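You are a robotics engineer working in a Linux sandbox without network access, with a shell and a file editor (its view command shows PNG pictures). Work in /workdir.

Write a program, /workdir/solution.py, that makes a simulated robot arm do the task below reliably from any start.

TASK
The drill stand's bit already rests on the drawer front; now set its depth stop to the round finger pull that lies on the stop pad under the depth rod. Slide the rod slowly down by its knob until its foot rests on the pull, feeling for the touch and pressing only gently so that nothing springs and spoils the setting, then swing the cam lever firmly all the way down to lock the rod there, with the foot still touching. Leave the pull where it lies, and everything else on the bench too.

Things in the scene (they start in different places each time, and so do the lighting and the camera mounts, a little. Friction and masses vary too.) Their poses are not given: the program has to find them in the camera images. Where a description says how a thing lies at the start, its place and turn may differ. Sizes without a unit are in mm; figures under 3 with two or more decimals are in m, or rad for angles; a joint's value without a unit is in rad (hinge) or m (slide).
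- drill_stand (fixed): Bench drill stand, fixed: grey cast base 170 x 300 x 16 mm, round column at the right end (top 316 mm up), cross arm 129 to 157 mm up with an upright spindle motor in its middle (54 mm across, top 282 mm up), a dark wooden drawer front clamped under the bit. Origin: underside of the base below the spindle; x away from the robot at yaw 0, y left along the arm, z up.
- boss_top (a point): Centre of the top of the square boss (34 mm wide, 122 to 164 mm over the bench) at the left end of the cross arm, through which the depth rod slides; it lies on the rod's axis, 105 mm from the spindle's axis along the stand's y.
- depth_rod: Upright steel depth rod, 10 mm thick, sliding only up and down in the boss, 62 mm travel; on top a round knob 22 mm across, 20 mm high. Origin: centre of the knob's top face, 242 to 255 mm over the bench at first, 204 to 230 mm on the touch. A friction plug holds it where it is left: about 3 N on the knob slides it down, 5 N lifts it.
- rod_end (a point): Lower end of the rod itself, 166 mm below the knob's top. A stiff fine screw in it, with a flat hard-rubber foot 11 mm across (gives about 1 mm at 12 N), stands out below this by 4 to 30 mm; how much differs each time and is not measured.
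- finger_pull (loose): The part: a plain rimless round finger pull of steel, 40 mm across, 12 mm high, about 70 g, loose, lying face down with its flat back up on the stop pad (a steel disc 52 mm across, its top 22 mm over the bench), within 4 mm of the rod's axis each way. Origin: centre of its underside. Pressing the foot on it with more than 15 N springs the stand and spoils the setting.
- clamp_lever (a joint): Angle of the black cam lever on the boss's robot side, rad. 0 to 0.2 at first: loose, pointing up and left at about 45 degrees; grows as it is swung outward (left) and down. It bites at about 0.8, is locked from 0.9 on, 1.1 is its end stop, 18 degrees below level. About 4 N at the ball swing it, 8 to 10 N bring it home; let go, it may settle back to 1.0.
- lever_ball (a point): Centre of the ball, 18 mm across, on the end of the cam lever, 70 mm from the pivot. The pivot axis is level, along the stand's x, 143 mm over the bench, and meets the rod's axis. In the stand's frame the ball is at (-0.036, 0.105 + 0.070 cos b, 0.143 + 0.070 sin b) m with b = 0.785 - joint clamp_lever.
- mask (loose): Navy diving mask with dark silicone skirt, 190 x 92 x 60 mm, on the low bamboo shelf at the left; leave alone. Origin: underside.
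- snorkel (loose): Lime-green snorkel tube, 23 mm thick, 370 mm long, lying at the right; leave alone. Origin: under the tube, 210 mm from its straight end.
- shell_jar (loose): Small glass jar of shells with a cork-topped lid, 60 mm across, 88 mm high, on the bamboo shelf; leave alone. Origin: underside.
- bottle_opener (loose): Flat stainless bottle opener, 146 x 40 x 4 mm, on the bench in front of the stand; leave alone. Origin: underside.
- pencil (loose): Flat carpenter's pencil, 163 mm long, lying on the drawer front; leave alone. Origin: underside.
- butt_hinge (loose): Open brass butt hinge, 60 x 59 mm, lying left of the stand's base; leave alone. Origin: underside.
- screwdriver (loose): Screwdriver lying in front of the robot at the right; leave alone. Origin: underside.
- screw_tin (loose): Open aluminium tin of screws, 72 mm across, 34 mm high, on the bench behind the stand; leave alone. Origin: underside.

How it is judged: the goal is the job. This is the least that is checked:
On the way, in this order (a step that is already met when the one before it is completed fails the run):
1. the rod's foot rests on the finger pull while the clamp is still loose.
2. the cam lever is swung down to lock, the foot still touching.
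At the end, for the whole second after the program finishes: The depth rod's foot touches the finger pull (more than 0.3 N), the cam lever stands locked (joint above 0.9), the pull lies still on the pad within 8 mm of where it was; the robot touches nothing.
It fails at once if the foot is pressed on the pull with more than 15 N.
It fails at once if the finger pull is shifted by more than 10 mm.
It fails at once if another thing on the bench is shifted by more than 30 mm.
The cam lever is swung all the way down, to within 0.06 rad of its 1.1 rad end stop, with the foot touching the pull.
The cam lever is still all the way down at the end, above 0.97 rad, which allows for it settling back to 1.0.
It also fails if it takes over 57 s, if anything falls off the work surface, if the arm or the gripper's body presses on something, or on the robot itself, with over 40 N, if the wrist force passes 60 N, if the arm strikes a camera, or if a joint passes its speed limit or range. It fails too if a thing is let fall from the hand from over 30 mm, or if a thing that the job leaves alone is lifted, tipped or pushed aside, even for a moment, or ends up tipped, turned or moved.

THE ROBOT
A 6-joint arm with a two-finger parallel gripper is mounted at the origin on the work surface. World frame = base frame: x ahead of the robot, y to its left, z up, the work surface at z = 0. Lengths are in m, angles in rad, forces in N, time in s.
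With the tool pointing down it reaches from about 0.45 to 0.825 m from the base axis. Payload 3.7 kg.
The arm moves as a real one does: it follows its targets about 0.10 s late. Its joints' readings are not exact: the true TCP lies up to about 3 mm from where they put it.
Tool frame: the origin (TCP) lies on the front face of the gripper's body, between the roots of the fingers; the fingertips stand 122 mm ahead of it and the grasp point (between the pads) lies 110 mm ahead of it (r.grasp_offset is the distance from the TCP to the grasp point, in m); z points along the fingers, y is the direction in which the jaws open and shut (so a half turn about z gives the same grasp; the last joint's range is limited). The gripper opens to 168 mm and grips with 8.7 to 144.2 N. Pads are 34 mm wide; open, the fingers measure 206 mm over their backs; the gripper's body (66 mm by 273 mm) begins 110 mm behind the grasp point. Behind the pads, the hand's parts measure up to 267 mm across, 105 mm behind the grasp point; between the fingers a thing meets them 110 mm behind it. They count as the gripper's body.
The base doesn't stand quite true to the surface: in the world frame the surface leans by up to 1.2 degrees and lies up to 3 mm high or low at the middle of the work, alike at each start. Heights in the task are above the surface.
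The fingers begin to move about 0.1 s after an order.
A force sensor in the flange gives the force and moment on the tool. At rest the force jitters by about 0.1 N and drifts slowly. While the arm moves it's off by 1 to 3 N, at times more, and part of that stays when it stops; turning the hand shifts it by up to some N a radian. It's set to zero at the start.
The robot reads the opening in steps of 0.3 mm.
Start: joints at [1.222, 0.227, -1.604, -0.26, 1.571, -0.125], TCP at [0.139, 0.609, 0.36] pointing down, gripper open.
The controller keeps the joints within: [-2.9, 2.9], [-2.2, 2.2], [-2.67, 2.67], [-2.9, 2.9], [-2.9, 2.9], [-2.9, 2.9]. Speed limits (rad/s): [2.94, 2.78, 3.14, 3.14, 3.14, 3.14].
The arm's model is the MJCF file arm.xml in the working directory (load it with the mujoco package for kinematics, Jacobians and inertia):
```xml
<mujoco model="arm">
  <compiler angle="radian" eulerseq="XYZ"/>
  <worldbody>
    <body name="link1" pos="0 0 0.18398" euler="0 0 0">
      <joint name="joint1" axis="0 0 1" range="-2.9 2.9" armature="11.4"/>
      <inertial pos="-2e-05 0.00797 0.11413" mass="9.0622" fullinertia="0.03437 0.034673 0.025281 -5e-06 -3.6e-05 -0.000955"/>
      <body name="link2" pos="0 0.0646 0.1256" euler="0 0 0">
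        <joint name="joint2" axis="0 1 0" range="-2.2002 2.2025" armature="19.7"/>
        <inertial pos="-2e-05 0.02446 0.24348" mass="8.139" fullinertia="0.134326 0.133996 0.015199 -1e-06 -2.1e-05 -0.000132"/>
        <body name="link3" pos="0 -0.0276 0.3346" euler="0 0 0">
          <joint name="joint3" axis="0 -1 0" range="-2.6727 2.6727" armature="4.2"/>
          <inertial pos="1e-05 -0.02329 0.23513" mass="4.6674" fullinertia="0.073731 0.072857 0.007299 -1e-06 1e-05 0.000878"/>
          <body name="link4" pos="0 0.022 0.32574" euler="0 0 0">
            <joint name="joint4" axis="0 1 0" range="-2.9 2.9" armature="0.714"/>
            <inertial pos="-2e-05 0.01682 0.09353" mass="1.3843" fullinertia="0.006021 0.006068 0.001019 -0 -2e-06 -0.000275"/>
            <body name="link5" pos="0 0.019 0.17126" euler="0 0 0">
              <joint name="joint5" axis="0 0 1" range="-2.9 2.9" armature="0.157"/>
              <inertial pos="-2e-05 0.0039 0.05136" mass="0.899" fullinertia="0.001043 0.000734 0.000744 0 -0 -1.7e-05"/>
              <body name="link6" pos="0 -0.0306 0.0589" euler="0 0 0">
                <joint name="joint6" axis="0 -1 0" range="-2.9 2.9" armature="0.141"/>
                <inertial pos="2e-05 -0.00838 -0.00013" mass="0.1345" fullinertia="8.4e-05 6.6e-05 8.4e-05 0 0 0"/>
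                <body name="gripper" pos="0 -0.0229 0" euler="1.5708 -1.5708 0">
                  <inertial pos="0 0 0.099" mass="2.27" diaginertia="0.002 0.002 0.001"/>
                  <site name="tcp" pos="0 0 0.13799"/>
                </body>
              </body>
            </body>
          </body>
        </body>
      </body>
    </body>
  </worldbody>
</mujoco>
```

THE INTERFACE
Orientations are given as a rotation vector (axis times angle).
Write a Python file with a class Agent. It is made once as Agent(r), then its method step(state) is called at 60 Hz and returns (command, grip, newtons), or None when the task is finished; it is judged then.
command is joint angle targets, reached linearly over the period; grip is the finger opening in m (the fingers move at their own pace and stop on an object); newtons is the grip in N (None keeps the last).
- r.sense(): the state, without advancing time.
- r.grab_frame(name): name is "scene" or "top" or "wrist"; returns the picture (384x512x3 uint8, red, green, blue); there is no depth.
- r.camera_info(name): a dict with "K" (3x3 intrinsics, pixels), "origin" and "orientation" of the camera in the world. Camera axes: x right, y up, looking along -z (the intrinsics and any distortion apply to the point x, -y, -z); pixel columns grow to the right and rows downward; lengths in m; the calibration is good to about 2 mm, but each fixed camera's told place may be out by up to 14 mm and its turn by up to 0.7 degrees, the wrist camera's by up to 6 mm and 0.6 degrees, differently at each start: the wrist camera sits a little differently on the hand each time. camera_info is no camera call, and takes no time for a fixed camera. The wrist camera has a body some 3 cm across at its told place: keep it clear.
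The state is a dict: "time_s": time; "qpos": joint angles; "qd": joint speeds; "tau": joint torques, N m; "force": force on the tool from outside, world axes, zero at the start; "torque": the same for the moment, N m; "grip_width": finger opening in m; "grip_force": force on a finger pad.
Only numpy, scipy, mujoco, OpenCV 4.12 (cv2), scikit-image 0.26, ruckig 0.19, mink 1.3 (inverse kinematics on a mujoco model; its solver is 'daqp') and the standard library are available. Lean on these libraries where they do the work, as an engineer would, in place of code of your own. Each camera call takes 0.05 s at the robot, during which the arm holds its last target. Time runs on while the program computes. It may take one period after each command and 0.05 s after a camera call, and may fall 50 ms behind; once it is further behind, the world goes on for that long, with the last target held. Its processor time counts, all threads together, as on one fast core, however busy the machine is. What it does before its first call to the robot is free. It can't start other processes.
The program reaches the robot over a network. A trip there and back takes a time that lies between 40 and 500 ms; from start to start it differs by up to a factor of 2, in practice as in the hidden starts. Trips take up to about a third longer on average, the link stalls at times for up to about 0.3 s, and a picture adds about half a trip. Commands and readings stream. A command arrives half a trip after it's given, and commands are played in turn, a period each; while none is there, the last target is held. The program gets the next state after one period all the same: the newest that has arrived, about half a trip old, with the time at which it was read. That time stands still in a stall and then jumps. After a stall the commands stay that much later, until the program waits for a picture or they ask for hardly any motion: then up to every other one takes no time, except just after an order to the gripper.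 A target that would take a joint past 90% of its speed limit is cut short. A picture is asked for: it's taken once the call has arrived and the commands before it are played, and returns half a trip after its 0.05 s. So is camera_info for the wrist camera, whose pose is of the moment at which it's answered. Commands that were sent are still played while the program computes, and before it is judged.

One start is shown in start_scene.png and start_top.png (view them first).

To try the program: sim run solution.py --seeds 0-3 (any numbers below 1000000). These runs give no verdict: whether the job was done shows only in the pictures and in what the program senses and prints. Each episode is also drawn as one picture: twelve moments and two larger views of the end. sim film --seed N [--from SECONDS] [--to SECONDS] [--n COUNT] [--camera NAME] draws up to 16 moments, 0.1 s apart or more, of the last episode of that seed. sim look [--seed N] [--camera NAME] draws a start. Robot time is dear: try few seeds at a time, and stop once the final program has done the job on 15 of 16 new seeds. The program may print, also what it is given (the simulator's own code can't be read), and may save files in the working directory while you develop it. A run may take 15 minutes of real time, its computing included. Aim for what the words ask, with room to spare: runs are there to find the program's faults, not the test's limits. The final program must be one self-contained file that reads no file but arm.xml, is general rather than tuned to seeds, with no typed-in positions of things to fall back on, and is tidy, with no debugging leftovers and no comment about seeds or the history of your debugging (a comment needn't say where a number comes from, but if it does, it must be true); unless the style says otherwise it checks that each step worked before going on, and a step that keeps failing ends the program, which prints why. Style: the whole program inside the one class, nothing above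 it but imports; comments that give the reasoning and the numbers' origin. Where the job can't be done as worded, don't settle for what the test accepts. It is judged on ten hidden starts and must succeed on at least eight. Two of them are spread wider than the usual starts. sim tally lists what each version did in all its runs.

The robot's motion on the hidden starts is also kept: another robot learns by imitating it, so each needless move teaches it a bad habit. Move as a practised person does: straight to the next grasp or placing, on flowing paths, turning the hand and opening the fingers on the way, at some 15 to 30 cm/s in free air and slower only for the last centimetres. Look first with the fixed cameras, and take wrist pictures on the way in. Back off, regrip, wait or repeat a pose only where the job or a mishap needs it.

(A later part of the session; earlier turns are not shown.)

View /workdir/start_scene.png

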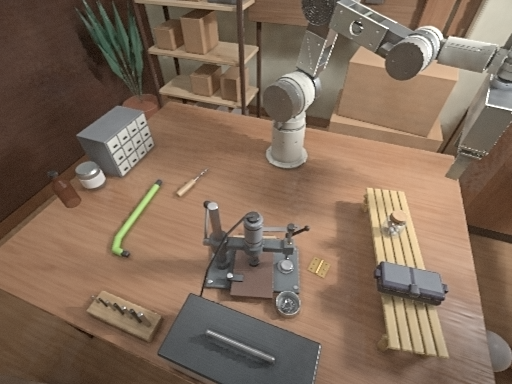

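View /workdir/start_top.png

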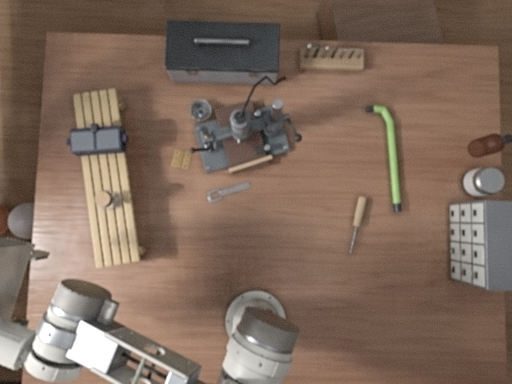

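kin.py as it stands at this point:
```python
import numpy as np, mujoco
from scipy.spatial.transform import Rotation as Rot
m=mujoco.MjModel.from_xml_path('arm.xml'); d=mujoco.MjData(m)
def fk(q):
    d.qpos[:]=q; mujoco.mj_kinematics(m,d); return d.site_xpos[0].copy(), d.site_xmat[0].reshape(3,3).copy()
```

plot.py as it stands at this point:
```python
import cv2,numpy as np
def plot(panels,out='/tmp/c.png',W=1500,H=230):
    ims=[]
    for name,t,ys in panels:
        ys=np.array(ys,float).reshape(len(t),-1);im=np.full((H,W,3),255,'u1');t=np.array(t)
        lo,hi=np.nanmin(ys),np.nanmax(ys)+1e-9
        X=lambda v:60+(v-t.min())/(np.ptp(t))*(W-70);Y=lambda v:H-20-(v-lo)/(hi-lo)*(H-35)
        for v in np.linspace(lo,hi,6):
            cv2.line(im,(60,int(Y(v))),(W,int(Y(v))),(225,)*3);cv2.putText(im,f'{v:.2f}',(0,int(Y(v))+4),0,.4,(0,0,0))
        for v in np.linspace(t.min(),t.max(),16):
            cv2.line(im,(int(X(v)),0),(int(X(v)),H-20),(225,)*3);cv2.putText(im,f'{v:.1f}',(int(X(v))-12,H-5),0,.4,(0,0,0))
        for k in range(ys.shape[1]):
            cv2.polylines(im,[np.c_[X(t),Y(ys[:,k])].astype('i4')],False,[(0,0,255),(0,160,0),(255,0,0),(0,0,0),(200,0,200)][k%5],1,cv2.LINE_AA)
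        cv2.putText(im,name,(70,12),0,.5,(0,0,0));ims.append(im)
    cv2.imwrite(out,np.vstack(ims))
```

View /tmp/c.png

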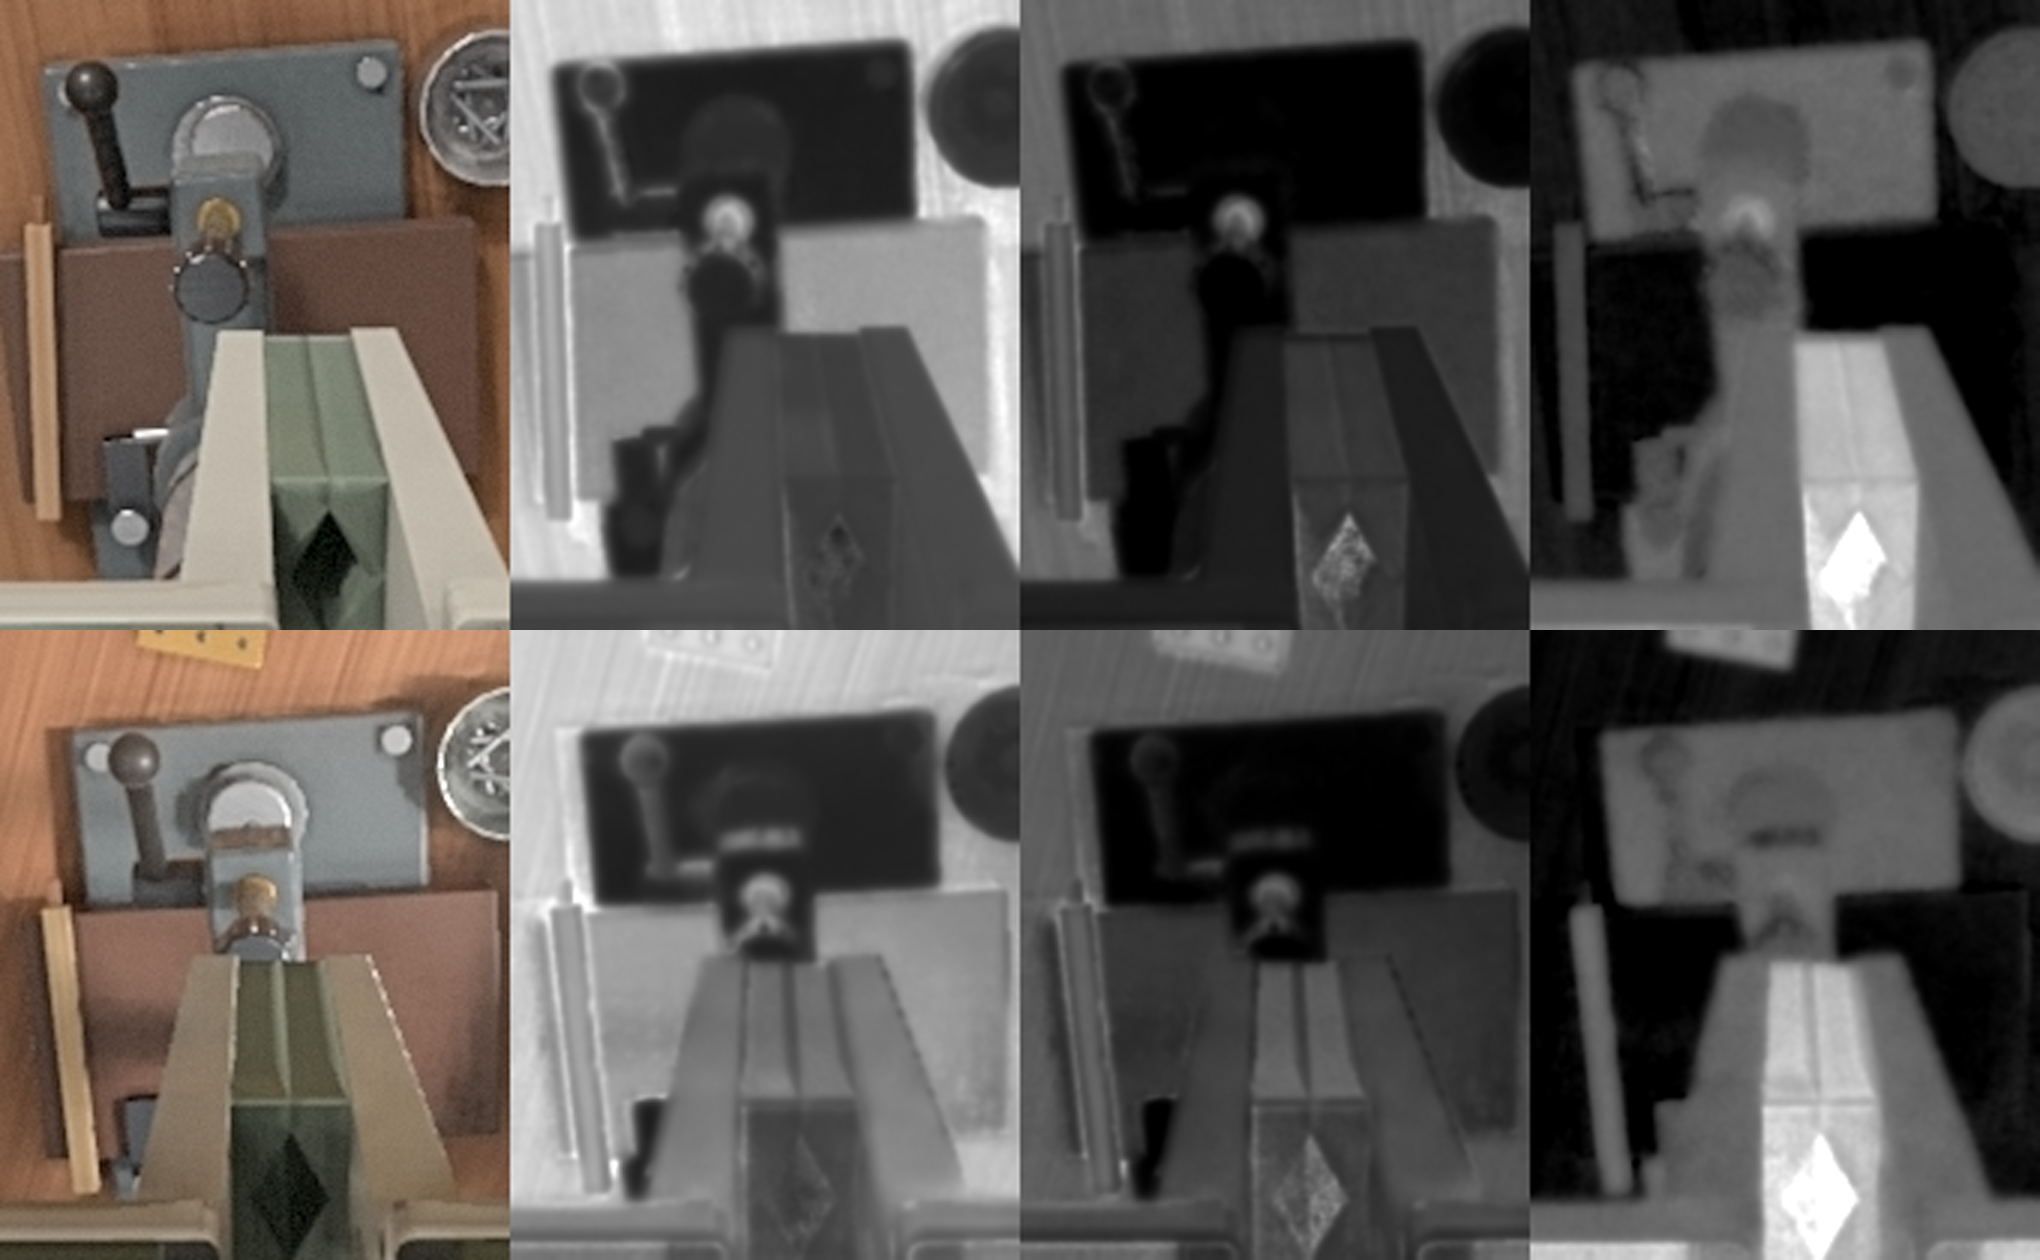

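```bash
cd /workdir; cat > solution.py <<'E'
from collections import deque

import cv2
import mink
import mujoco
import numpy as np
import ruckig
from scipy.spatial.transform import Rotation


class Agent:
    DT = 1 / 60
    TIP = 0.122
    ROD_Y = 0.105
    PAD_EDGE = 0.012

    class Failure(Exception):
        pass

    def __init__(self, r):
        self.r = r
        self.model = mujoco.MjModel.from_xml_path("arm.xml")
        self.commanded = mink.Configuration(self.model)
        self.measured = mink.Configuration(self.model)
        self.task = mink.FrameTask("tcp", "site", position_cost=1.0, orientation_cost=1.0)
        self.otg = ruckig.Ruckig(4, self.DT)
        self.motion = ruckig.InputParameter(4)
        self.sample = ruckig.OutputParameter(4)
        self.motion.max_acceleration = [0.6, 0.6, 0.6, 2.0]
        self.motion.max_jerk = [4.0, 4.0, 4.0, 10.0]
        self.motion.synchronization = ruckig.Synchronization.Phase
        self.forces = deque(maxlen=120)
        self.state = None
        self.stale = 0
        self.job = self.run()

    def step(self, state):
        fresh = self.state is None or state["time_s"] > self.state["time_s"]
        self.stale = 0 if fresh else self.stale + 1
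        self.state = state
        if fresh:
            self.forces.append(state["force"][2])
        try:
            next(self.job)
        except StopIteration:
            return None
        except self.Failure as why:
            print("Stopped:", why)
            return None
        return self.commanded.q.copy(), 0.0, 40.0

    def run(self):
        self.commanded.update(self.state["qpos"])
        self.set_motion(self.tip_pose(self.state["qpos"]))
        self.measure_hand_eye()
        self.find_stand()
        yield from self.move(self.over_stand(0, self.ROD_Y, 0.325), 0.25)
        print(self.refine_stand())
        yield from self.lower_rod()
        yield from self.lock_lever()

    # ---------------------------------------------------------------- contact
    def lower_rod(self):
        self.phase = 1
        yield from self.move(self.over_stand(0, self.ROD_Y, 0.266), 0.15, end_velocity=[0, 0, -0.012, 0])
        self.phase = 2
        yield from self.move(self.over_stand(0, self.ROD_Y, 0.236), 0.012, end_velocity=[0, 0, -0.002, 0])
        self.phase = 3
        pose = self.pose()
        n = 0
        while True:
            f = np.array(self.forces)
            n += 1
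            if n > 30 and f[-3:].mean() - np.median(f[-90:-15]) > 3:
                break
            if pose[2] < 0.194:
                raise self.Failure("no touch")
            if self.stale < 2:
                pose[2] -= 0.002 * self.DT
            self.set_motion(pose)
            yield
        self.phase = 4
        yield from self.hold(0.6)

    def lever_point(self, b):
        return self.over_stand(-0.036, self.ROD_Y + 0.006 + 0.1 * np.cos(b) - 0.03, 0.152 + 0.07 * np.sin(b))

    def lock_lever(self):
        self.phase = 5
        up = self.pose() + [0, 0, 0.012, 0]
        yield from self.move(up, 0.1, blend=0.006)
        b = 0.95
        start = self.lever_point(b)
        yield from self.move(np.r_[start[:2], max(up[2], start[2]), start[3]], 0.15, blend=0.012)
        yield from self.move(start, 0.1)
        self.phase = 6
        while np.mean(list(self.forces)[-3:]) < 18 and b > -0.5:
            b -= (0.5 if b > -0.12 else 0.08) * self.DT
            self.set_motion(self.lever_point(b))
            yield
        self.phase = 7
        yield from self.hold(0.5)
        self.phase = 8
        yield from self.move(self.pose() + [0, 0, 0.05, 0], 0.15)
        yield from self.hold(0.2)

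    # ----------------------------------------------------------------- motion
    def tcp(self, q):
        self.measured.update(q)
        frame = self.measured.get_transform_frame_to_world("tcp", "site")
        return frame.translation(), frame.rotation().as_matrix()

    def tip_pose(self, q):
        place, axes = self.tcp(q)
        return np.r_[place + self.TIP * axes[:, 2], np.arctan2(axes[1, 0], axes[0, 0])]

    def pose(self):
        return np.array(self.motion.current_position)

    @staticmethod
    def turn(yaw):
        return np.array([[np.cos(yaw), -np.sin(yaw)], [np.sin(yaw), np.cos(yaw)]])

    def over_stand(self, x, y, z):
        return np.r_[self.stand + self.turn(self.yaw) @ [x, y], z, self.yaw + np.pi / 2]

    def set_motion(self, pose, velocity=(0.0,) * 4, acceleration=(0.0,) * 4):
        self.motion.current_position = pose
        self.motion.current_velocity = velocity
        self.motion.current_acceleration = acceleration
        down = mink.SO3.from_z_radians(pose[3]) @ mink.SO3.from_x_radians(np.pi)
        place = np.array(pose[:3]) + [0, 0, self.TIP]
        self.task.set_target(mink.SE3.from_rotation_and_translation(down, place))
        for _ in range(2):
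            change = mink.solve_ik(self.commanded, [self.task], 1.0, "daqp", damping=1e-9, limits=[])
            self.commanded.integrate_inplace(change, 1.0)

    def move(self, goal, speed, blend=0.0, end_velocity=(0.0,) * 4):
        self.motion.target_position = goal
        self.motion.target_velocity = end_velocity
        self.motion.max_velocity = [speed, speed, speed, 1.0]
        while True:
            result = self.otg.update(self.motion, self.sample)
            self.set_motion(self.sample.new_position, self.sample.new_velocity, self.sample.new_acceleration)
            yield
            if result != ruckig.Result.Working or np.linalg.norm((self.pose() - goal)[:3]) < blend:
                return

    def hold(self, seconds):
        for _ in range(round(seconds / self.DT)):
            yield

    # ----------------------------------------------------------------- vision
    def camera(self, name):
        info = self.r.camera_info(name)
        return info["K"], np.array(info["origin"]), Rotation.from_rotvec(info["orientation"]).as_matrix()

    def measure_hand_eye(self):
        K, origin, axes = self.camera("wrist")
        place, hand = self.tcp(self.state["qpos"])
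        self.hand_eye = K, hand.T @ (origin - place), hand.T @ axes

    @staticmethod
    def colours(picture):
        red, green, blue = cv2.split(cv2.GaussianBlur(picture.astype(np.float32), (0, 0), 0.8))
        total = red + green + blue + 30
        return (red - blue) / total, (2 * green - red - blue) / total

    def match(self, image, camera, guess, yaws, z, shape, box, reach, cell):
        K, origin, axes = camera
        xs, ys = (np.arange(low, high + cell / 2, cell) for low, high in box)
        template = cv2.GaussianBlur(shape(*np.meshgrid(xs, ys)).astype(np.float32), (0, 0), 1.0)
        n = round(reach / cell)
        size = (len(xs) + 2 * n, len(ys) + 2 * n)
        corner = np.array([xs[0], ys[0]]) - n * cell
        best = (-np.inf, None, None)
        for yaw in yaws:
            turn = self.turn(yaw)
            plane = np.block([[cell * turn, (guess + turn @ corner - origin[:2])[:, None]],
                              [0, 0, z - origin[2]]])
            homography = K @ np.diag([1, -1, -1]) @ axes.T @ plane
            view = cv2.warpPerspective(image, homography, size, flags=cv2.INTER_LINEAR | cv2.WARP_INVERSE_MAP,
                                       borderMode=cv2.BORDER_REPLICATE)
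            _, score, _, at = cv2.minMaxLoc(cv2.matchTemplate(view, template, cv2.TM_CCOEFF_NORMED))
            if score > best[0]:
                best = (score, guess + turn @ (np.array(at) - n) * cell, yaw)
        return best

    @staticmethod
    def stand_shape(x, y):
        base = (abs(x) < 0.085) & (abs(y) < 0.15) & (abs(y) > 0.065)
        arm = (abs(x) < 0.02) & (abs(y) < 0.105)
        return base | arm

    def find_stand(self):
        warmth, _ = self.colours(self.r.grab_frame("top"))
        grey = np.clip(1 - warmth / np.median(warmth), 0, 1)
        score, self.stand, self.yaw = self.match(
            grey, self.camera("top"), np.array([0.6, 0.0]), np.radians(np.arange(-60, 61, 3)), 0.016,
            self.stand_shape, ((-0.13, 0.13), (-0.19, 0.19)), 0.36, 0.005)
        print("top", score, self.stand, self.yaw)

    def refine_stand(self):
        warmth, green = self.colours(self.r.grab_frame("wrist"))
        q = self.r.sense()["qpos"]
        place, hand = self.tcp(q)
        tip = self.tip_pose(q)
        K, offset, mount = self.hand_eye
        camera = K, place + hand @ offset, hand @ mount
        pads_score, pads, _ = self.match(
            green, camera, tip[:2], [tip[3]], tip[2], lambda x, y: (x < self.PAD_EDGE) & (abs(y) < 0.009),
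            ((-0.002, 0.022), (-0.016, 0.016)), 0.014, 0.0005)
        camera = K, camera[1] + np.r_[tip[:2] - pads, 0], camera[2]
        grey = np.clip(1 - warmth / np.median(warmth), 0, 1)
        base_score, rod, yaw = self.match(
            grey, camera, self.over_stand(0, self.ROD_Y, 0)[:2], self.yaw + np.radians(np.arange(-10, 10.1, 1)), 0.016,
            lambda x, y: (abs(x) < 0.085) & (y < 0.045), ((-0.1, 0.1), (-0.02, 0.065)), 0.05, 0.0015)
        collar_score, collar, _ = self.match(
            warmth, camera, rod, [yaw], 0.165, lambda x, y: np.hypot(x, y) < 0.008,
            ((-0.014, 0.014), (-0.002, 0.013)), 0.012, 0.0005)
        coarse = self.over_stand(0, self.ROD_Y, 0)[:2]
        self.stand, self.yaw = collar - self.turn(yaw) @ [0, self.ROD_Y], yaw
        T = self.turn(yaw).T * 1000
        return (np.round([pads_score, base_score, collar_score, yaw], 3), "pads", (T @ (pads - tip[:2])).round(1),
                "base-coarse", (T @ (rod - coarse)).round(1), "collar-base", (T @ (collar - rod)).round(1))
E
cat > off.py <<'E'
import pickle,glob,numpy as np,solution
for f in sorted(glob.glob('data/p1*')):
    D=pickle.load(open(f,'rb'))
    class R:
        k=2
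        def grab_frame(s,n): return D['pics'][0 if n=='top' else s.k][1]
        def camera_info(s,n): return D['pics'][0 if n=='top' else 2][2]
        def sense(s): return D['pics'][s.k][3]
    r=R();a=solution.Agent(r);a.state=r.sense();a.measure_hand_eye()
    import time
    for k in (4,6):
        t=time.process_time();a.find_stand();t1=time.process_time();r.k=k;print(a.refine_stand(),a.stand,t1-t,time.process_time()-t1)
E
python off.py
```

```text
top 0.774527907371521 [ 0.50239958 -0.11543032] -0.10471975511965978
(array([ 0.777,  0.953,  0.956, -0.087]), 'pads', array([ 2.4, -1.2]), 'base-coarse', array([-18. ,  -4.5]), 'collar-base', array([1., 2.])) [ 0.48707052 -0.1166148 ] 0.05532565999999983 0.041366146000000104
top 0.774527907371521 [ 0.50239958 -0.11543032] -0.10471975511965978
(array([ 0.787,  0.956,  0.964, -0.087]), 'pads', array([ 1.9, -1.1]), 'base-coarse', array([-18. ,  -4.5]), 'collar-base', array([2. , 2.5])) [ 0.48811029 -0.11620386] 0.05504406100000003 0.04460035699999998
top 0.7008044719696045 [0.62046345 0.00249946] 0.3665191429188092
(array([0.826, 0.916, 0.96 , 0.384]), 'pads', array([-4. , -0.2]), 'base-coarse', array([ -4.5, -28.5]), 'collar-base', array([1.5, 4.5])) [ 0.62837751 -0.02020514] 0.05440613099999991 0.04103492600000003
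top 0.7008044719696045 [0.62046345 0.00249946] 0.3665191429188092
(array([0.826, 0.911, 0.962, 0.367]), 'pads', array([-4. , -0.3]), 'base-coarse', array([ -4.5, -28.5]), 'collar-base', array([1.5, 4.5])) [ 0.62626354 -0.02098158] 0.049844988999999895 0.03882170499999993
```

```bash
cd /workdir; cat > wrap.txt <<'E'


_Base = Agent
import pickle, time, sys
class _R:
    def __init__(s, r): s.r=r; s.pics=[]; s.info={}
    def __getattr__(s,k): return getattr(s.r,k)
    def grab_frame(s,n):
        im=s.r.grab_frame(n); s.pics.append((n,im,s.r.sense())); return im
    def camera_info(s,n):
        s.info[n]=s.r.camera_info(n); return s.info[n]
class Agent(_Base):
    def __init__(s,r):
        super().__init__(_R(r)); s.log=[]; s.ph=[]
    def step(s,st):
        out=super().step(st)
        g=s.job;names=[]
        while g is not None and getattr(g,'gi_frame',None) is not None:
            names.append(f'{g.gi_code.co_name}:{g.gi_frame.f_lineno}'); g=g.gi_yieldfrom
        s.log.append((st,s.pose(),'/'.join(names[1:])))
        if out is None:
            s.r.grab_frame('scene'); s.r.grab_frame('wrist'); s.r.camera_info('scene')
            name=f'data/{TAG}_{s.r.info["top"]["origin"][0]*1e5:.0f}.pkl'
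            print(name)
            pickle.dump(dict(log=s.log,pics=s.r.pics,info=s.r.info,stand=getattr(s,'stand',None),yaw=getattr(s,'yaw',None)),open(name,'wb'))
        return out
E
cat > dev.sh <<'E'
( cat solution.py; echo "TAG='$1'"; cat wrap.txt ) > dev.py; sim run dev.py --seeds $2
E
cat > an.py <<'E'
from kin import *;from plot import *
import pickle,glob,sys
P=[]
for f in sys.argv[1:]:
    D=pickle.load(open(f,'rb'));L=D['log']
    t=np.array([l[0]['time_s'] for l in L]);ph=[l[2] for l in L]
    p=np.array([fk(l[0]['qpos'])[0]+.122*fk(l[0]['qpos'])[1][:,2] for l in L]);c=np.array([l[1][:3] for l in L])
    F=np.array([l[0]['force'] for l in L]);M=np.array([l[0]['torque'] for l in L])
    Rz=Rot.from_euler('z',D['yaw']).as_matrix();F=F@Rz
    rod=np.array(['lower_rod' in x for x in ph])&(p[:,2]<.275);lev=np.array(['lock_lever' in x for x in ph])
    print(f,[(round(t[i],1),round(p[i,2]*1e3,1),ph[i]) for i in range(1,len(t)) if ph[i]!=ph[i-1]])
    P+=[('rod F',t[rod],F[rod]),('rod lead mm',t[rod],np.clip((p-c)[rod,2]*1e3,-1,2)),('lever F',t[lev],F[lev]),('lever z',t[lev],np.c_[p[lev,2],c[lev,2]]*1e3)]
plot(P)
E
bash dev.sh a 0-1; python an.py data/a_*
```

View /tmp/c.png

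```text
seed 0: ran (23.5 s)
  peaks (forces smoothed over 0.04 s; joint_speed as a share of its limit): {'wrist_N': 37.15, 'joint_speed': 0.23}
  printed:
    top 0.7753543257713318 [ 0.50239958 -0.11543032] -0.10471975511965978
    (array([ 0.777,  0.955,  0.959, -0.087]), 'pads', array([ 2.5, -1.5]), 'base-coarse', array([-18. ,  -4.5]), 'collar-base', array([1.5, 2.5]))
    data/a_33838.pkl
seed 1: ran (28.78 s)
  peaks (forces smoothed over 0.04 s; joint_speed as a share of its limit): {'wrist_N': 39.95, 'joint_speed': 0.3}
  printed:
    top 0.7002620697021484 [0.62046345 0.00249946] 0.3665191429188092
    (array([0.825, 0.917, 0.958, 0.384]), 'pads', array([-4. , -0.4]), 'base-coarse', array([ -4.5, -28.5]), 'collar-base', array([2. , 4.5]))
    data/a_31006.pkl
seed 0 drawn, picture: /workdir/pics/film_6_0.png
seed 1 drawn, picture: /workdir/pics/film_6_1.png
2 run
data/a_31006.pkl [(np.float64(2.8), np.float64(323.8), 'lower_rod:65/move:145'), (np.float64(3.7), np.float64(268.9), 'lower_rod:67/move:145'), (np.float64(6.3), np.float64(237.5), 'lower_rod:81'), (np.float64(18.0), np.float64(213.1), 'lower_rod:83/hold:151'), (np.float64(18.6), np.float64(212.8), 'lock_lever:91/move:145'), (np.float64(18.9), np.float64(212.8), 'lock_lever:94/move:145'), (np.float64(19.3), np.float64(223.4), 'lock_lever:95/move:145'), (np.float64(19.8), np.float64(210.3), 'lock_lever:100'), (np.float64(25.7), np.float64(124.4), 'lock_lever:102/hold:151'), (np.float64(26.2), np.float64(124.1), 'lock_lever:104/move:145'), (np.float64(27.0), np.float64(170.7), 'lock_lever:105/hold:151'), (np.float64(27.2), np.float64(172.4), '')]
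data/a_33838.pkl [(np.float64(3.2), np.float64(324.0), 'lower_rod:65/move:145'), (np.float64(4.1), np.float64(268.0), 'lower_rod:67/move:145'), (np.float64(6.7), np.float64(237.1), 'lower_rod:81'), (np.float64(12.7), np.float64(224.4), 'lower_rod:83/hold:151'), (np.float64(13.3), np.float64(224.2), 'lock_lever:91/move:145'), (np.float64(13.6), np.float64(224.3), 'lock_lever:94/move:145'), (np.float64(14.0), np.float64(235.8), 'lock_lever:95/move:145'), (np.float64(14.6), np.float64(208.4), 'lock_lever:100'), (np.float64(20.5), np.float64(125.2), 'lock_lever:102/hold:151'), (np.float64(21.0), np.float64(124.8), 'lock_lever:104/move:145'), (np.float64(21.7), np.float64(170.6), 'lock_lever:105/hold:151'), (np.float64(21.9), np.float64(172.0), '')]
```

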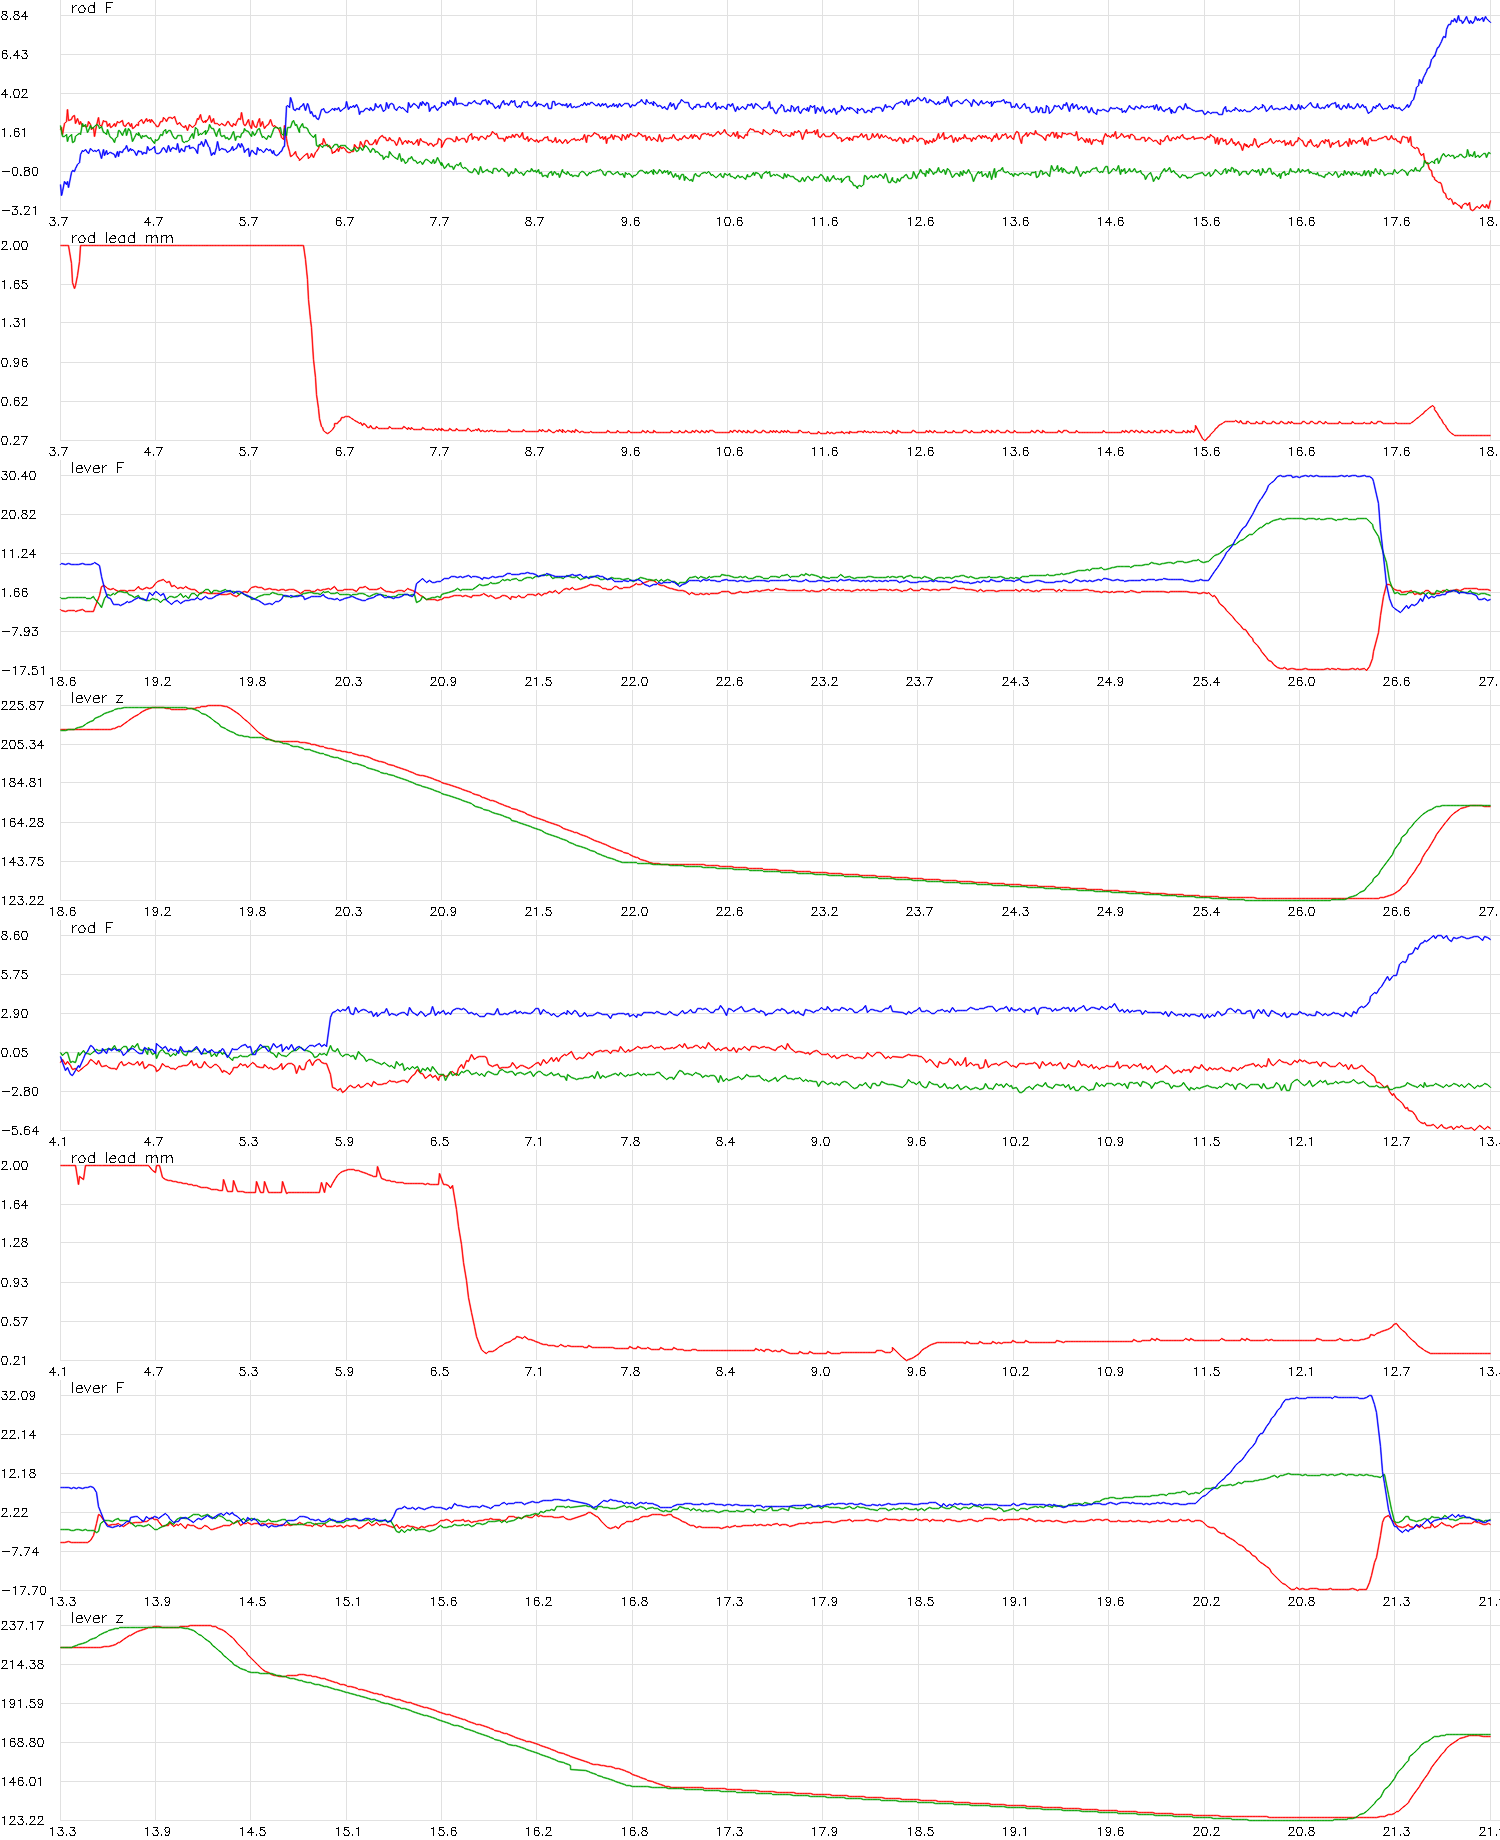

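```bash
cd /workdir; cat > an2.py <<'E'
from kin import *;from plot import *
import pickle,glob,sys
np.set_printoptions(precision=2,suppress=True,linewidth=160)
for f in sys.argv[1:]:
    D=pickle.load(open(f,'rb'));L=D['log']
    t=np.array([l[0]['time_s'] for l in L]);ph=[l[2] for l in L]
    p=np.array([fk(l[0]['qpos'])[0]+.122*fk(l[0]['qpos'])[1][:,2] for l in L])
    Rz=Rot.from_euler('z',D['yaw']).as_matrix()
    F=np.array([l[0]['force'] for l in L])@Rz;M=np.array([l[0]['torque'] for l in L])@Rz
    ps=(p-np.r_[D['stand'],0])@Rz
    i0=np.argmax(p[:,2]<.260);F0=F[i0:i0+20].mean(0);M0=M[i0:i0+20].mean(0)
    print(f,F0,M0)
    il=[i for i in range(len(L)) if 'lock_lever' in ph[i]][0]
    for i in list(range(il-200,il,30))+list(range(il,len(L)-5,15)):
        a=F[i:i+8].mean(0)-F0;m_=M[i:i+8].mean(0)-M0
        out=[]
        for h in (-.122,-.26):
            out.append(np.array([(h*a[0]-m_[1])/a[2],(m_[0]+h*a[1])/a[2]])*1e3)
        print(f'{t[i]:.1f}',ps[i]*1e3,a,m_,*out)
E
python an2.py data/a_*; sim film --seed 0 --from 13 --to 23.5 --n 12 --camera wrist
```

View /workdir/pics/film_6_0.png

```text
data/a_31006.pkl [-0.14  0.61 -0.02] [ 0.05  0.01 -0.  ]
15.3 [  0.02 105.06 218.25] [ 1.42 -1.61  3.04] [-0.69  0.27 -0.01] [-145.67 -163.25] [-210.1   -90.07]
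15.8 [  0.02 105.05 217.37] [ 1.22 -1.42  2.92] [-0.67  0.28 -0.  ] [-147.03 -170.66] [-204.87 -103.65]
16.3 [  0.01 105.03 216.38] [ 1.18 -1.5   3.1 ] [-0.69  0.27 -0.  ] [-134.14 -163.08] [-186.63  -96.07]
16.8 [  0.01 105.02 215.38] [ 1.07 -1.65  3.19] [-0.72  0.29 -0.  ] [-130.03 -162.78] [-176.06  -91.6 ]
17.3 [  0.   105.01 214.38] [ 1.19 -1.48  3.02] [-0.7   0.28 -0.  ] [-139.61 -173.51] [-193.94 -106.  ]
17.8 [  0.   105.01 213.39] [ 0.64 -1.3   4.32] [-0.71  0.53 -0.  ] [-140.22 -127.62] [-160.79  -86.07]
18.3 [  0.08 104.95 212.84] [-2.8  -0.42  8.51] [-0.38  1.49 -0.  ] [-135.31  -39.19] [-89.9  -32.41]
18.6 [  0.08 104.95 212.84] [-2.78 -0.37  8.53] [-0.38  1.5  -0.  ] [-135.7   -39.47] [-90.68 -33.44]
18.9 [ -0.06 105.02 212.86] [2.57 0.13 0.33] [-0.18 -0.07 -0.03] [-736.2 -595.5] [-1810.84  -648.07]
19.1 [ -0.78 106.11 222.33] [ 3.58 -0.9   0.93] [-0.16 -0.18 -0.03] [-281.4   -58.79] [-812.48   74.07]
19.4 [-19.31 123.11 223.59] [ 2.14  0.49 -0.06] [-0.02  0.04 -0.04] [4960.6  1219.56] [9772.54 2321.97]
19.6 [-35.13 136.88 225.03] [1.35 0.79 1.53] [ 0.    0.04 -0.03] [-132.86  -61.86] [-254.71 -132.94]
19.9 [-36.91 138.99 207.73] [ 2.36  0.39 -0.24] [-0.08 -0.02 -0.03] [1106.35  527.59] [2464.15  752.04]
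20.1 [-35.92 145.03 205.21] [2.3  0.93 0.48] [-0.03 -0.02 -0.03] [-548.72 -293.81] [-1207.86  -560.36]
20.4 [-35.8  154.26 200.44] [2.63 0.39 0.02] [-0.04 -0.01 -0.03] [-17101.63  -4676.26] [-37358.44  -7693.  ]
20.6 [-35.95 161.97 193.26] [2.16 0.34 0.69] [-0.06 -0.02 -0.03] [-354.28 -142.75] [-784.46 -210.97]
20.9 [-35.82 168.25 186.1 ] [0.36 0.78 4.92] [ 0.1   0.45 -0.04] [-101.28    0.93] [-111.4   -21.05]
21.1 [-35.81 174.09 177.97] [0.79 3.04 5.2 ] [ 0.61  0.41 -0.04] [-97.34  45.43] [-118.31  -35.14]
21.4 [-35.71 178.55 169.61] [0.97 4.59 6.06] [ 1.05  0.31 -0.02] [-71.23  81.23] [-93.42 -23.34]
21.6 [-35.54 181.17 161.12] [2.6  4.64 5.73] [ 1.07 -0.1  -0.02] [-37.8   87.35] [-100.28  -24.3 ]
21.9 [-35.63 181.88 152.28] [2.78 4.31 4.54] [ 0.95 -0.25 -0.01] [-20.2   93.33] [-104.8   -37.65]
22.1 [-36.04 181.17 143.45] [3.88 3.98 3.65] [ 0.81 -0.39 -0.02] [-24.22  90.02] [-171.13  -60.56]
22.4 [-36.1  179.93 141.99] [1.31 4.62 4.51] [ 1.01  0.26 -0.03] [-93.67  97.96] [-133.74  -43.32]
22.6 [-36.02 179.57 140.6 ] [1.7  4.62 4.39] [ 1.02  0.12 -0.02] [-75.19 102.96] [-128.62  -42.15]
22.9 [-36.   179.2  139.18] [2.36 4.91 4.52] [ 1.02  0.08 -0.02] [-80.57  92.6 ] [-152.79  -57.48]
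23.1 [-35.99 178.88 137.79] [2.23 4.69 4.42] [ 1.01  0.05 -0.02] [-73.   99.9] [-142.8   -46.61]
23.4 [-35.99 178.47 136.42] [2.26 4.72 4.39] [ 1.    0.03 -0.03] [-68.44  96.19] [-139.39  -51.96]
23.6 [-35.99 178.02 135.05] [2.2  4.71 4.17] [ 1.01  0.01 -0.03] [-66.33 103.27] [-139.07  -52.36]
23.9 [-35.99 177.51 133.69] [2.55 4.69 4.18] [ 0.99  0.01 -0.02] [-75.55  98.65] [-159.61  -56.12]
24.1 [-36.   176.97 132.34] [2.12 4.68 4.46] [ 1.    0.01 -0.02] [-60.05  96.3 ] [-125.58  -48.69]
24.4 [-36.   176.4  130.99] [2.2  4.97 4.16] [ 1.05  0.02 -0.02] [-69.72 106.47] [-142.74  -58.31]
24.6 [-35.99 175.95 129.64] [2.25 6.16 4.32] [ 1.35  0.08 -0.03] [-81.79 137.83] [-153.55  -58.89]
24.9 [-35.96 175.59 128.28] [1.84 7.17 4.54] [ 1.69  0.17 -0.04] [-86.32 179.05] [-142.15  -38.78]
25.1 [-35.97 175.22 126.88] [1.9  8.13 4.69] [ 1.91  0.18 -0.04] [-87.73 195.37] [-143.48  -43.76]
25.4 [-35.98 174.67 125.52] [1.46 8.74 4.7 ] [ 2.06  0.22 -0.03] [-84.47 211.58] [-127.35  -45.2 ]
25.6 [-35.64 174.42 124.56] [-7.56 14.2  17.83] [ 3.48  2.82 -0.16] [-106.48   97.8 ] [-47.92 -12.13]
25.9 [-35.2  174.37 124.07] [-17.    19.03  30.13] [ 4.6   5.47 -0.27] [-112.63   75.74] [-34.77 -11.44]
26.1 [-35.18 174.37 124.07] [-17.14  18.97  30.1 ] [ 4.62  5.5  -0.27] [-113.4    76.54] [-34.81 -10.42]
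26.4 [-35.18 174.37 124.07] [-13.43  17.2   27.43] [ 4.13  4.45 -0.23] [-102.66   74.04] [-35.09 -12.48]
26.6 [-38.44 172.39 129.65] [ 1.59  0.83 -1.48] [-0.07 -0.01 -0.03] [124.06 112.4 ] [272.72 189.48]
26.9 [-36.5  171.32 163.82] [2.19 1.25 1.62] [-0.05 -0.02 -0.03] [-152.8  -125.37] [-339.15 -232.2 ]
data/a_33838.pkl [-0.23  0.16  0.08] [0.02 0.02 0.  ]
10.0 [ -0.02 104.98 229.72] [-0.66 -2.7   3.17] [-0.71 -0.05 -0.02] [  40.72 -121.82] [69.55 -4.36]
10.5 [ -0.01 104.98 228.73] [-0.71 -2.58  3.12] [-0.72  0.   -0.03] [  27.54 -130.25] [ 59.12 -15.95]
11.0 [ -0.   104.99 227.74] [-0.77 -2.4   2.91] [-0.67  0.01 -0.03] [  28.12 -129.58] [ 64.82 -15.83]
11.5 [  0.   105.06 226.75] [-0.96 -2.62  2.76] [-0.72  0.01 -0.03] [  39.28 -144.96] [ 87.37 -14.22]
12.0 [  0.   105.05 225.75] [-0.45 -2.48  2.71] [-0.69 -0.02 -0.03] [  26.66 -143.34] [ 49.45 -17.22]
12.5 [  0.01 105.05 224.76] [-1.47 -2.58  4.02] [-0.79  0.21 -0.03] [  -8.5  -117.98] [ 41.87 -29.48]
13.0 [  0.1  105.02 224.2 ] [-5.21 -2.57  8.28] [-0.75  1.26 -0.03] [-75.57 -53.09] [ 11.2  -10.33]
13.3 [  0.1  105.02 224.2 ] [-5.3  -2.52  8.35] [-0.76  1.26 -0.03] [-73.93 -53.73] [ 13.74 -12.13]
13.6 [ -0.14 105.08 224.3 ] [-0.41 -0.18 -0.88] [-0.05 -0.03 -0.  ] [-96.91  27.85] [-162.04   -0.71]
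13.8 [ -1.89 106.7  234.74] [ 0.16 -1.79  0.61] [-0.16 -0.13  0.  ] [181.97  94.48] [145.56 502.91]
14.1 [-23.16 127.69 236.29] [-1.38  0.99  0.29] [0.09 0.11 0.  ] [ 200.55 -105.35] [ 860.57 -577.15]
14.3 [-35.46 140.29 232.57] [-0.61 -0.26  0.96] [-0.01  0.03  0.  ] [43.06 23.96] [130.66  61.71]
14.6 [-37.14 139.14 209.13] [-0.78 -0.2  -1.18] [-0.03  0.03  0.  ] [-58.9    1.59] [-150.27  -21.57]
14.8 [-35.29 142.19 207.64] [-0.98 -0.8   0.02] [-0.03  0.02  0.  ] [4678.62 3233.63] [11325.53  8666.4 ]
15.1 [-36.02 152.36 201.06] [-1.1  -0.11  0.27] [-0.02  0.03  0.  ] [376.83 -28.17] [945.13  28.24]
15.3 [-35.98 160.67 194.24] [-1.32 -2.5   2.85] [-0.6   0.22 -0.01] [ -21.32 -102.42] [42.44 18.67]
15.6 [-35.76 167.31 187.19] [ 0.03 -1.78  3.28] [-0.44 -0.01 -0.01] [  0.75 -66.85] [-0.67  8.27]
15.8 [-35.79 173.05 179.3 ] [ 0.45 -0.68  3.48] [-0.25 -0.28  0.  ] [ 65.13 -49.41] [ 47.29 -22.63]
16.1 [-35.8  177.56 171.06] [1.23 1.08 4.5 ] [ 0.32 -0.5   0.01] [76.6 42.4] [38.73  9.3 ]
16.3 [-35.84 180.57 162.81] [0.71 3.37 5.18] [ 1.07 -0.51  0.03] [ 81.7  126.75] [62.92 37.01]
16.6 [-36.32 181.37 155.12] [-1.11  3.19  4.92] [0.81 0.06 0.01] [15.53 85.67] [46.67 -3.6 ]
16.8 [-36.04 181.09 147.51] [1.62 2.84 3.97] [ 0.83 -0.54  0.03] [ 85.6  122.48] [29.3  23.85]
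17.1 [-36.41 180.34 141.99] [-1.04  2.59  4.18] [0.66 0.11 0.01] [ 4.59 82.26] [39.11 -3.42]
17.3 [-36.03 179.83 141.32] [-1.19  2.33  3.89] [0.69 0.12 0.01] [  5.76 103.42] [48.03 20.75]
17.6 [-35.95 179.47 139.9 ] [-0.85  2.77  3.57] [ 0.76 -0.05  0.02] [ 42.24 119.16] [74.97 11.82]
17.8 [-35.92 179.08 138.49] [-0.18  3.34  3.83] [ 0.81 -0.19  0.02] [ 54.25 106.09] [ 60.84 -13.96]
18.1 [-35.94 178.66 137.1 ] [0.31 3.04 4.01] [ 0.82 -0.28  0.02] [ 59.7  112.94] [48.87  8.49]
18.3 [-35.96 178.21 135.71] [0.41 2.84 4.17] [ 0.8  -0.31  0.02] [ 63.33 109.5 ] [49.63 15.57]
18.6 [-35.98 177.72 134.33] [0.33 3.13 4.06] [ 0.81 -0.32  0.02] [ 67.97 106.59] [56.78  0.14]
18.8 [-36.   177.2  132.97] [0.55 3.06 3.99] [ 0.82 -0.31  0.02] [ 61.47 110.81] [42.37  4.83]
19.1 [-36.   176.63 131.62] [0.48 3.04 4.02] [ 0.83 -0.3   0.02] [ 59.77 114.45] [43.24 10.07]
19.3 [-36.01 176.06 130.28] [0.02 3.88 3.75] [ 1.03 -0.26  0.02] [ 69.8  147.45] [69.16  4.5 ]
19.6 [-36.02 175.62 128.97] [0.22 5.5  4.29] [ 1.37 -0.23  0.02] [ 46.62 161.95] [ 39.39 -14.64]
19.8 [-36.03 175.21 127.65] [0.06 6.25 4.34] [ 1.66 -0.22  0.03] [ 48.4  206.53] [46.61  7.92]
20.1 [-36.06 174.8  126.34] [0.12 7.07 4.87] [ 1.87 -0.19  0.03] [ 35.2  208.17] [31.7   7.79]
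20.3 [-35.73 174.57 125.49] [-5.42  9.29 14.23] [ 2.39  1.3  -0.02] [-45.24  88.35] [ 7.29 -1.69]
20.6 [-35.18 174.55 124.96] [-14.66  11.3   28.29] [ 2.83  3.93 -0.11] [-75.66  51.41] [-4.16 -3.73]
20.8 [-34.96 174.56 124.78] [-17.25  11.51  31.37] [ 2.87  4.61 -0.13] [-79.92  46.84] [-4.04 -3.8 ]
21.1 [-34.96 174.56 124.78] [-16.66  11.48  31.48] [ 2.87  4.44 -0.12] [-76.56  46.61] [-3.54 -3.7 ]
21.3 [-37.59 172.97 127.23] [-1.09  0.04 -2.21] [-0.06  0.04 -0.  ] [-41.77  27.74] [-109.69   30.21]
21.6 [-37.28 171.29 156.06] [-0.97  0.43  0.61] [-0.    0.01 -0.  ] [181.44 -93.94] [ 401.98 -191.82]
21.8 [-36.28 171.33 172.45] [-0.54 -0.04 -0.18] [-0.01  0.02 -0.  ] [-242.26   56.12] [-642.82   28.16]
picture: /workdir/pics/part_0_0.png
```

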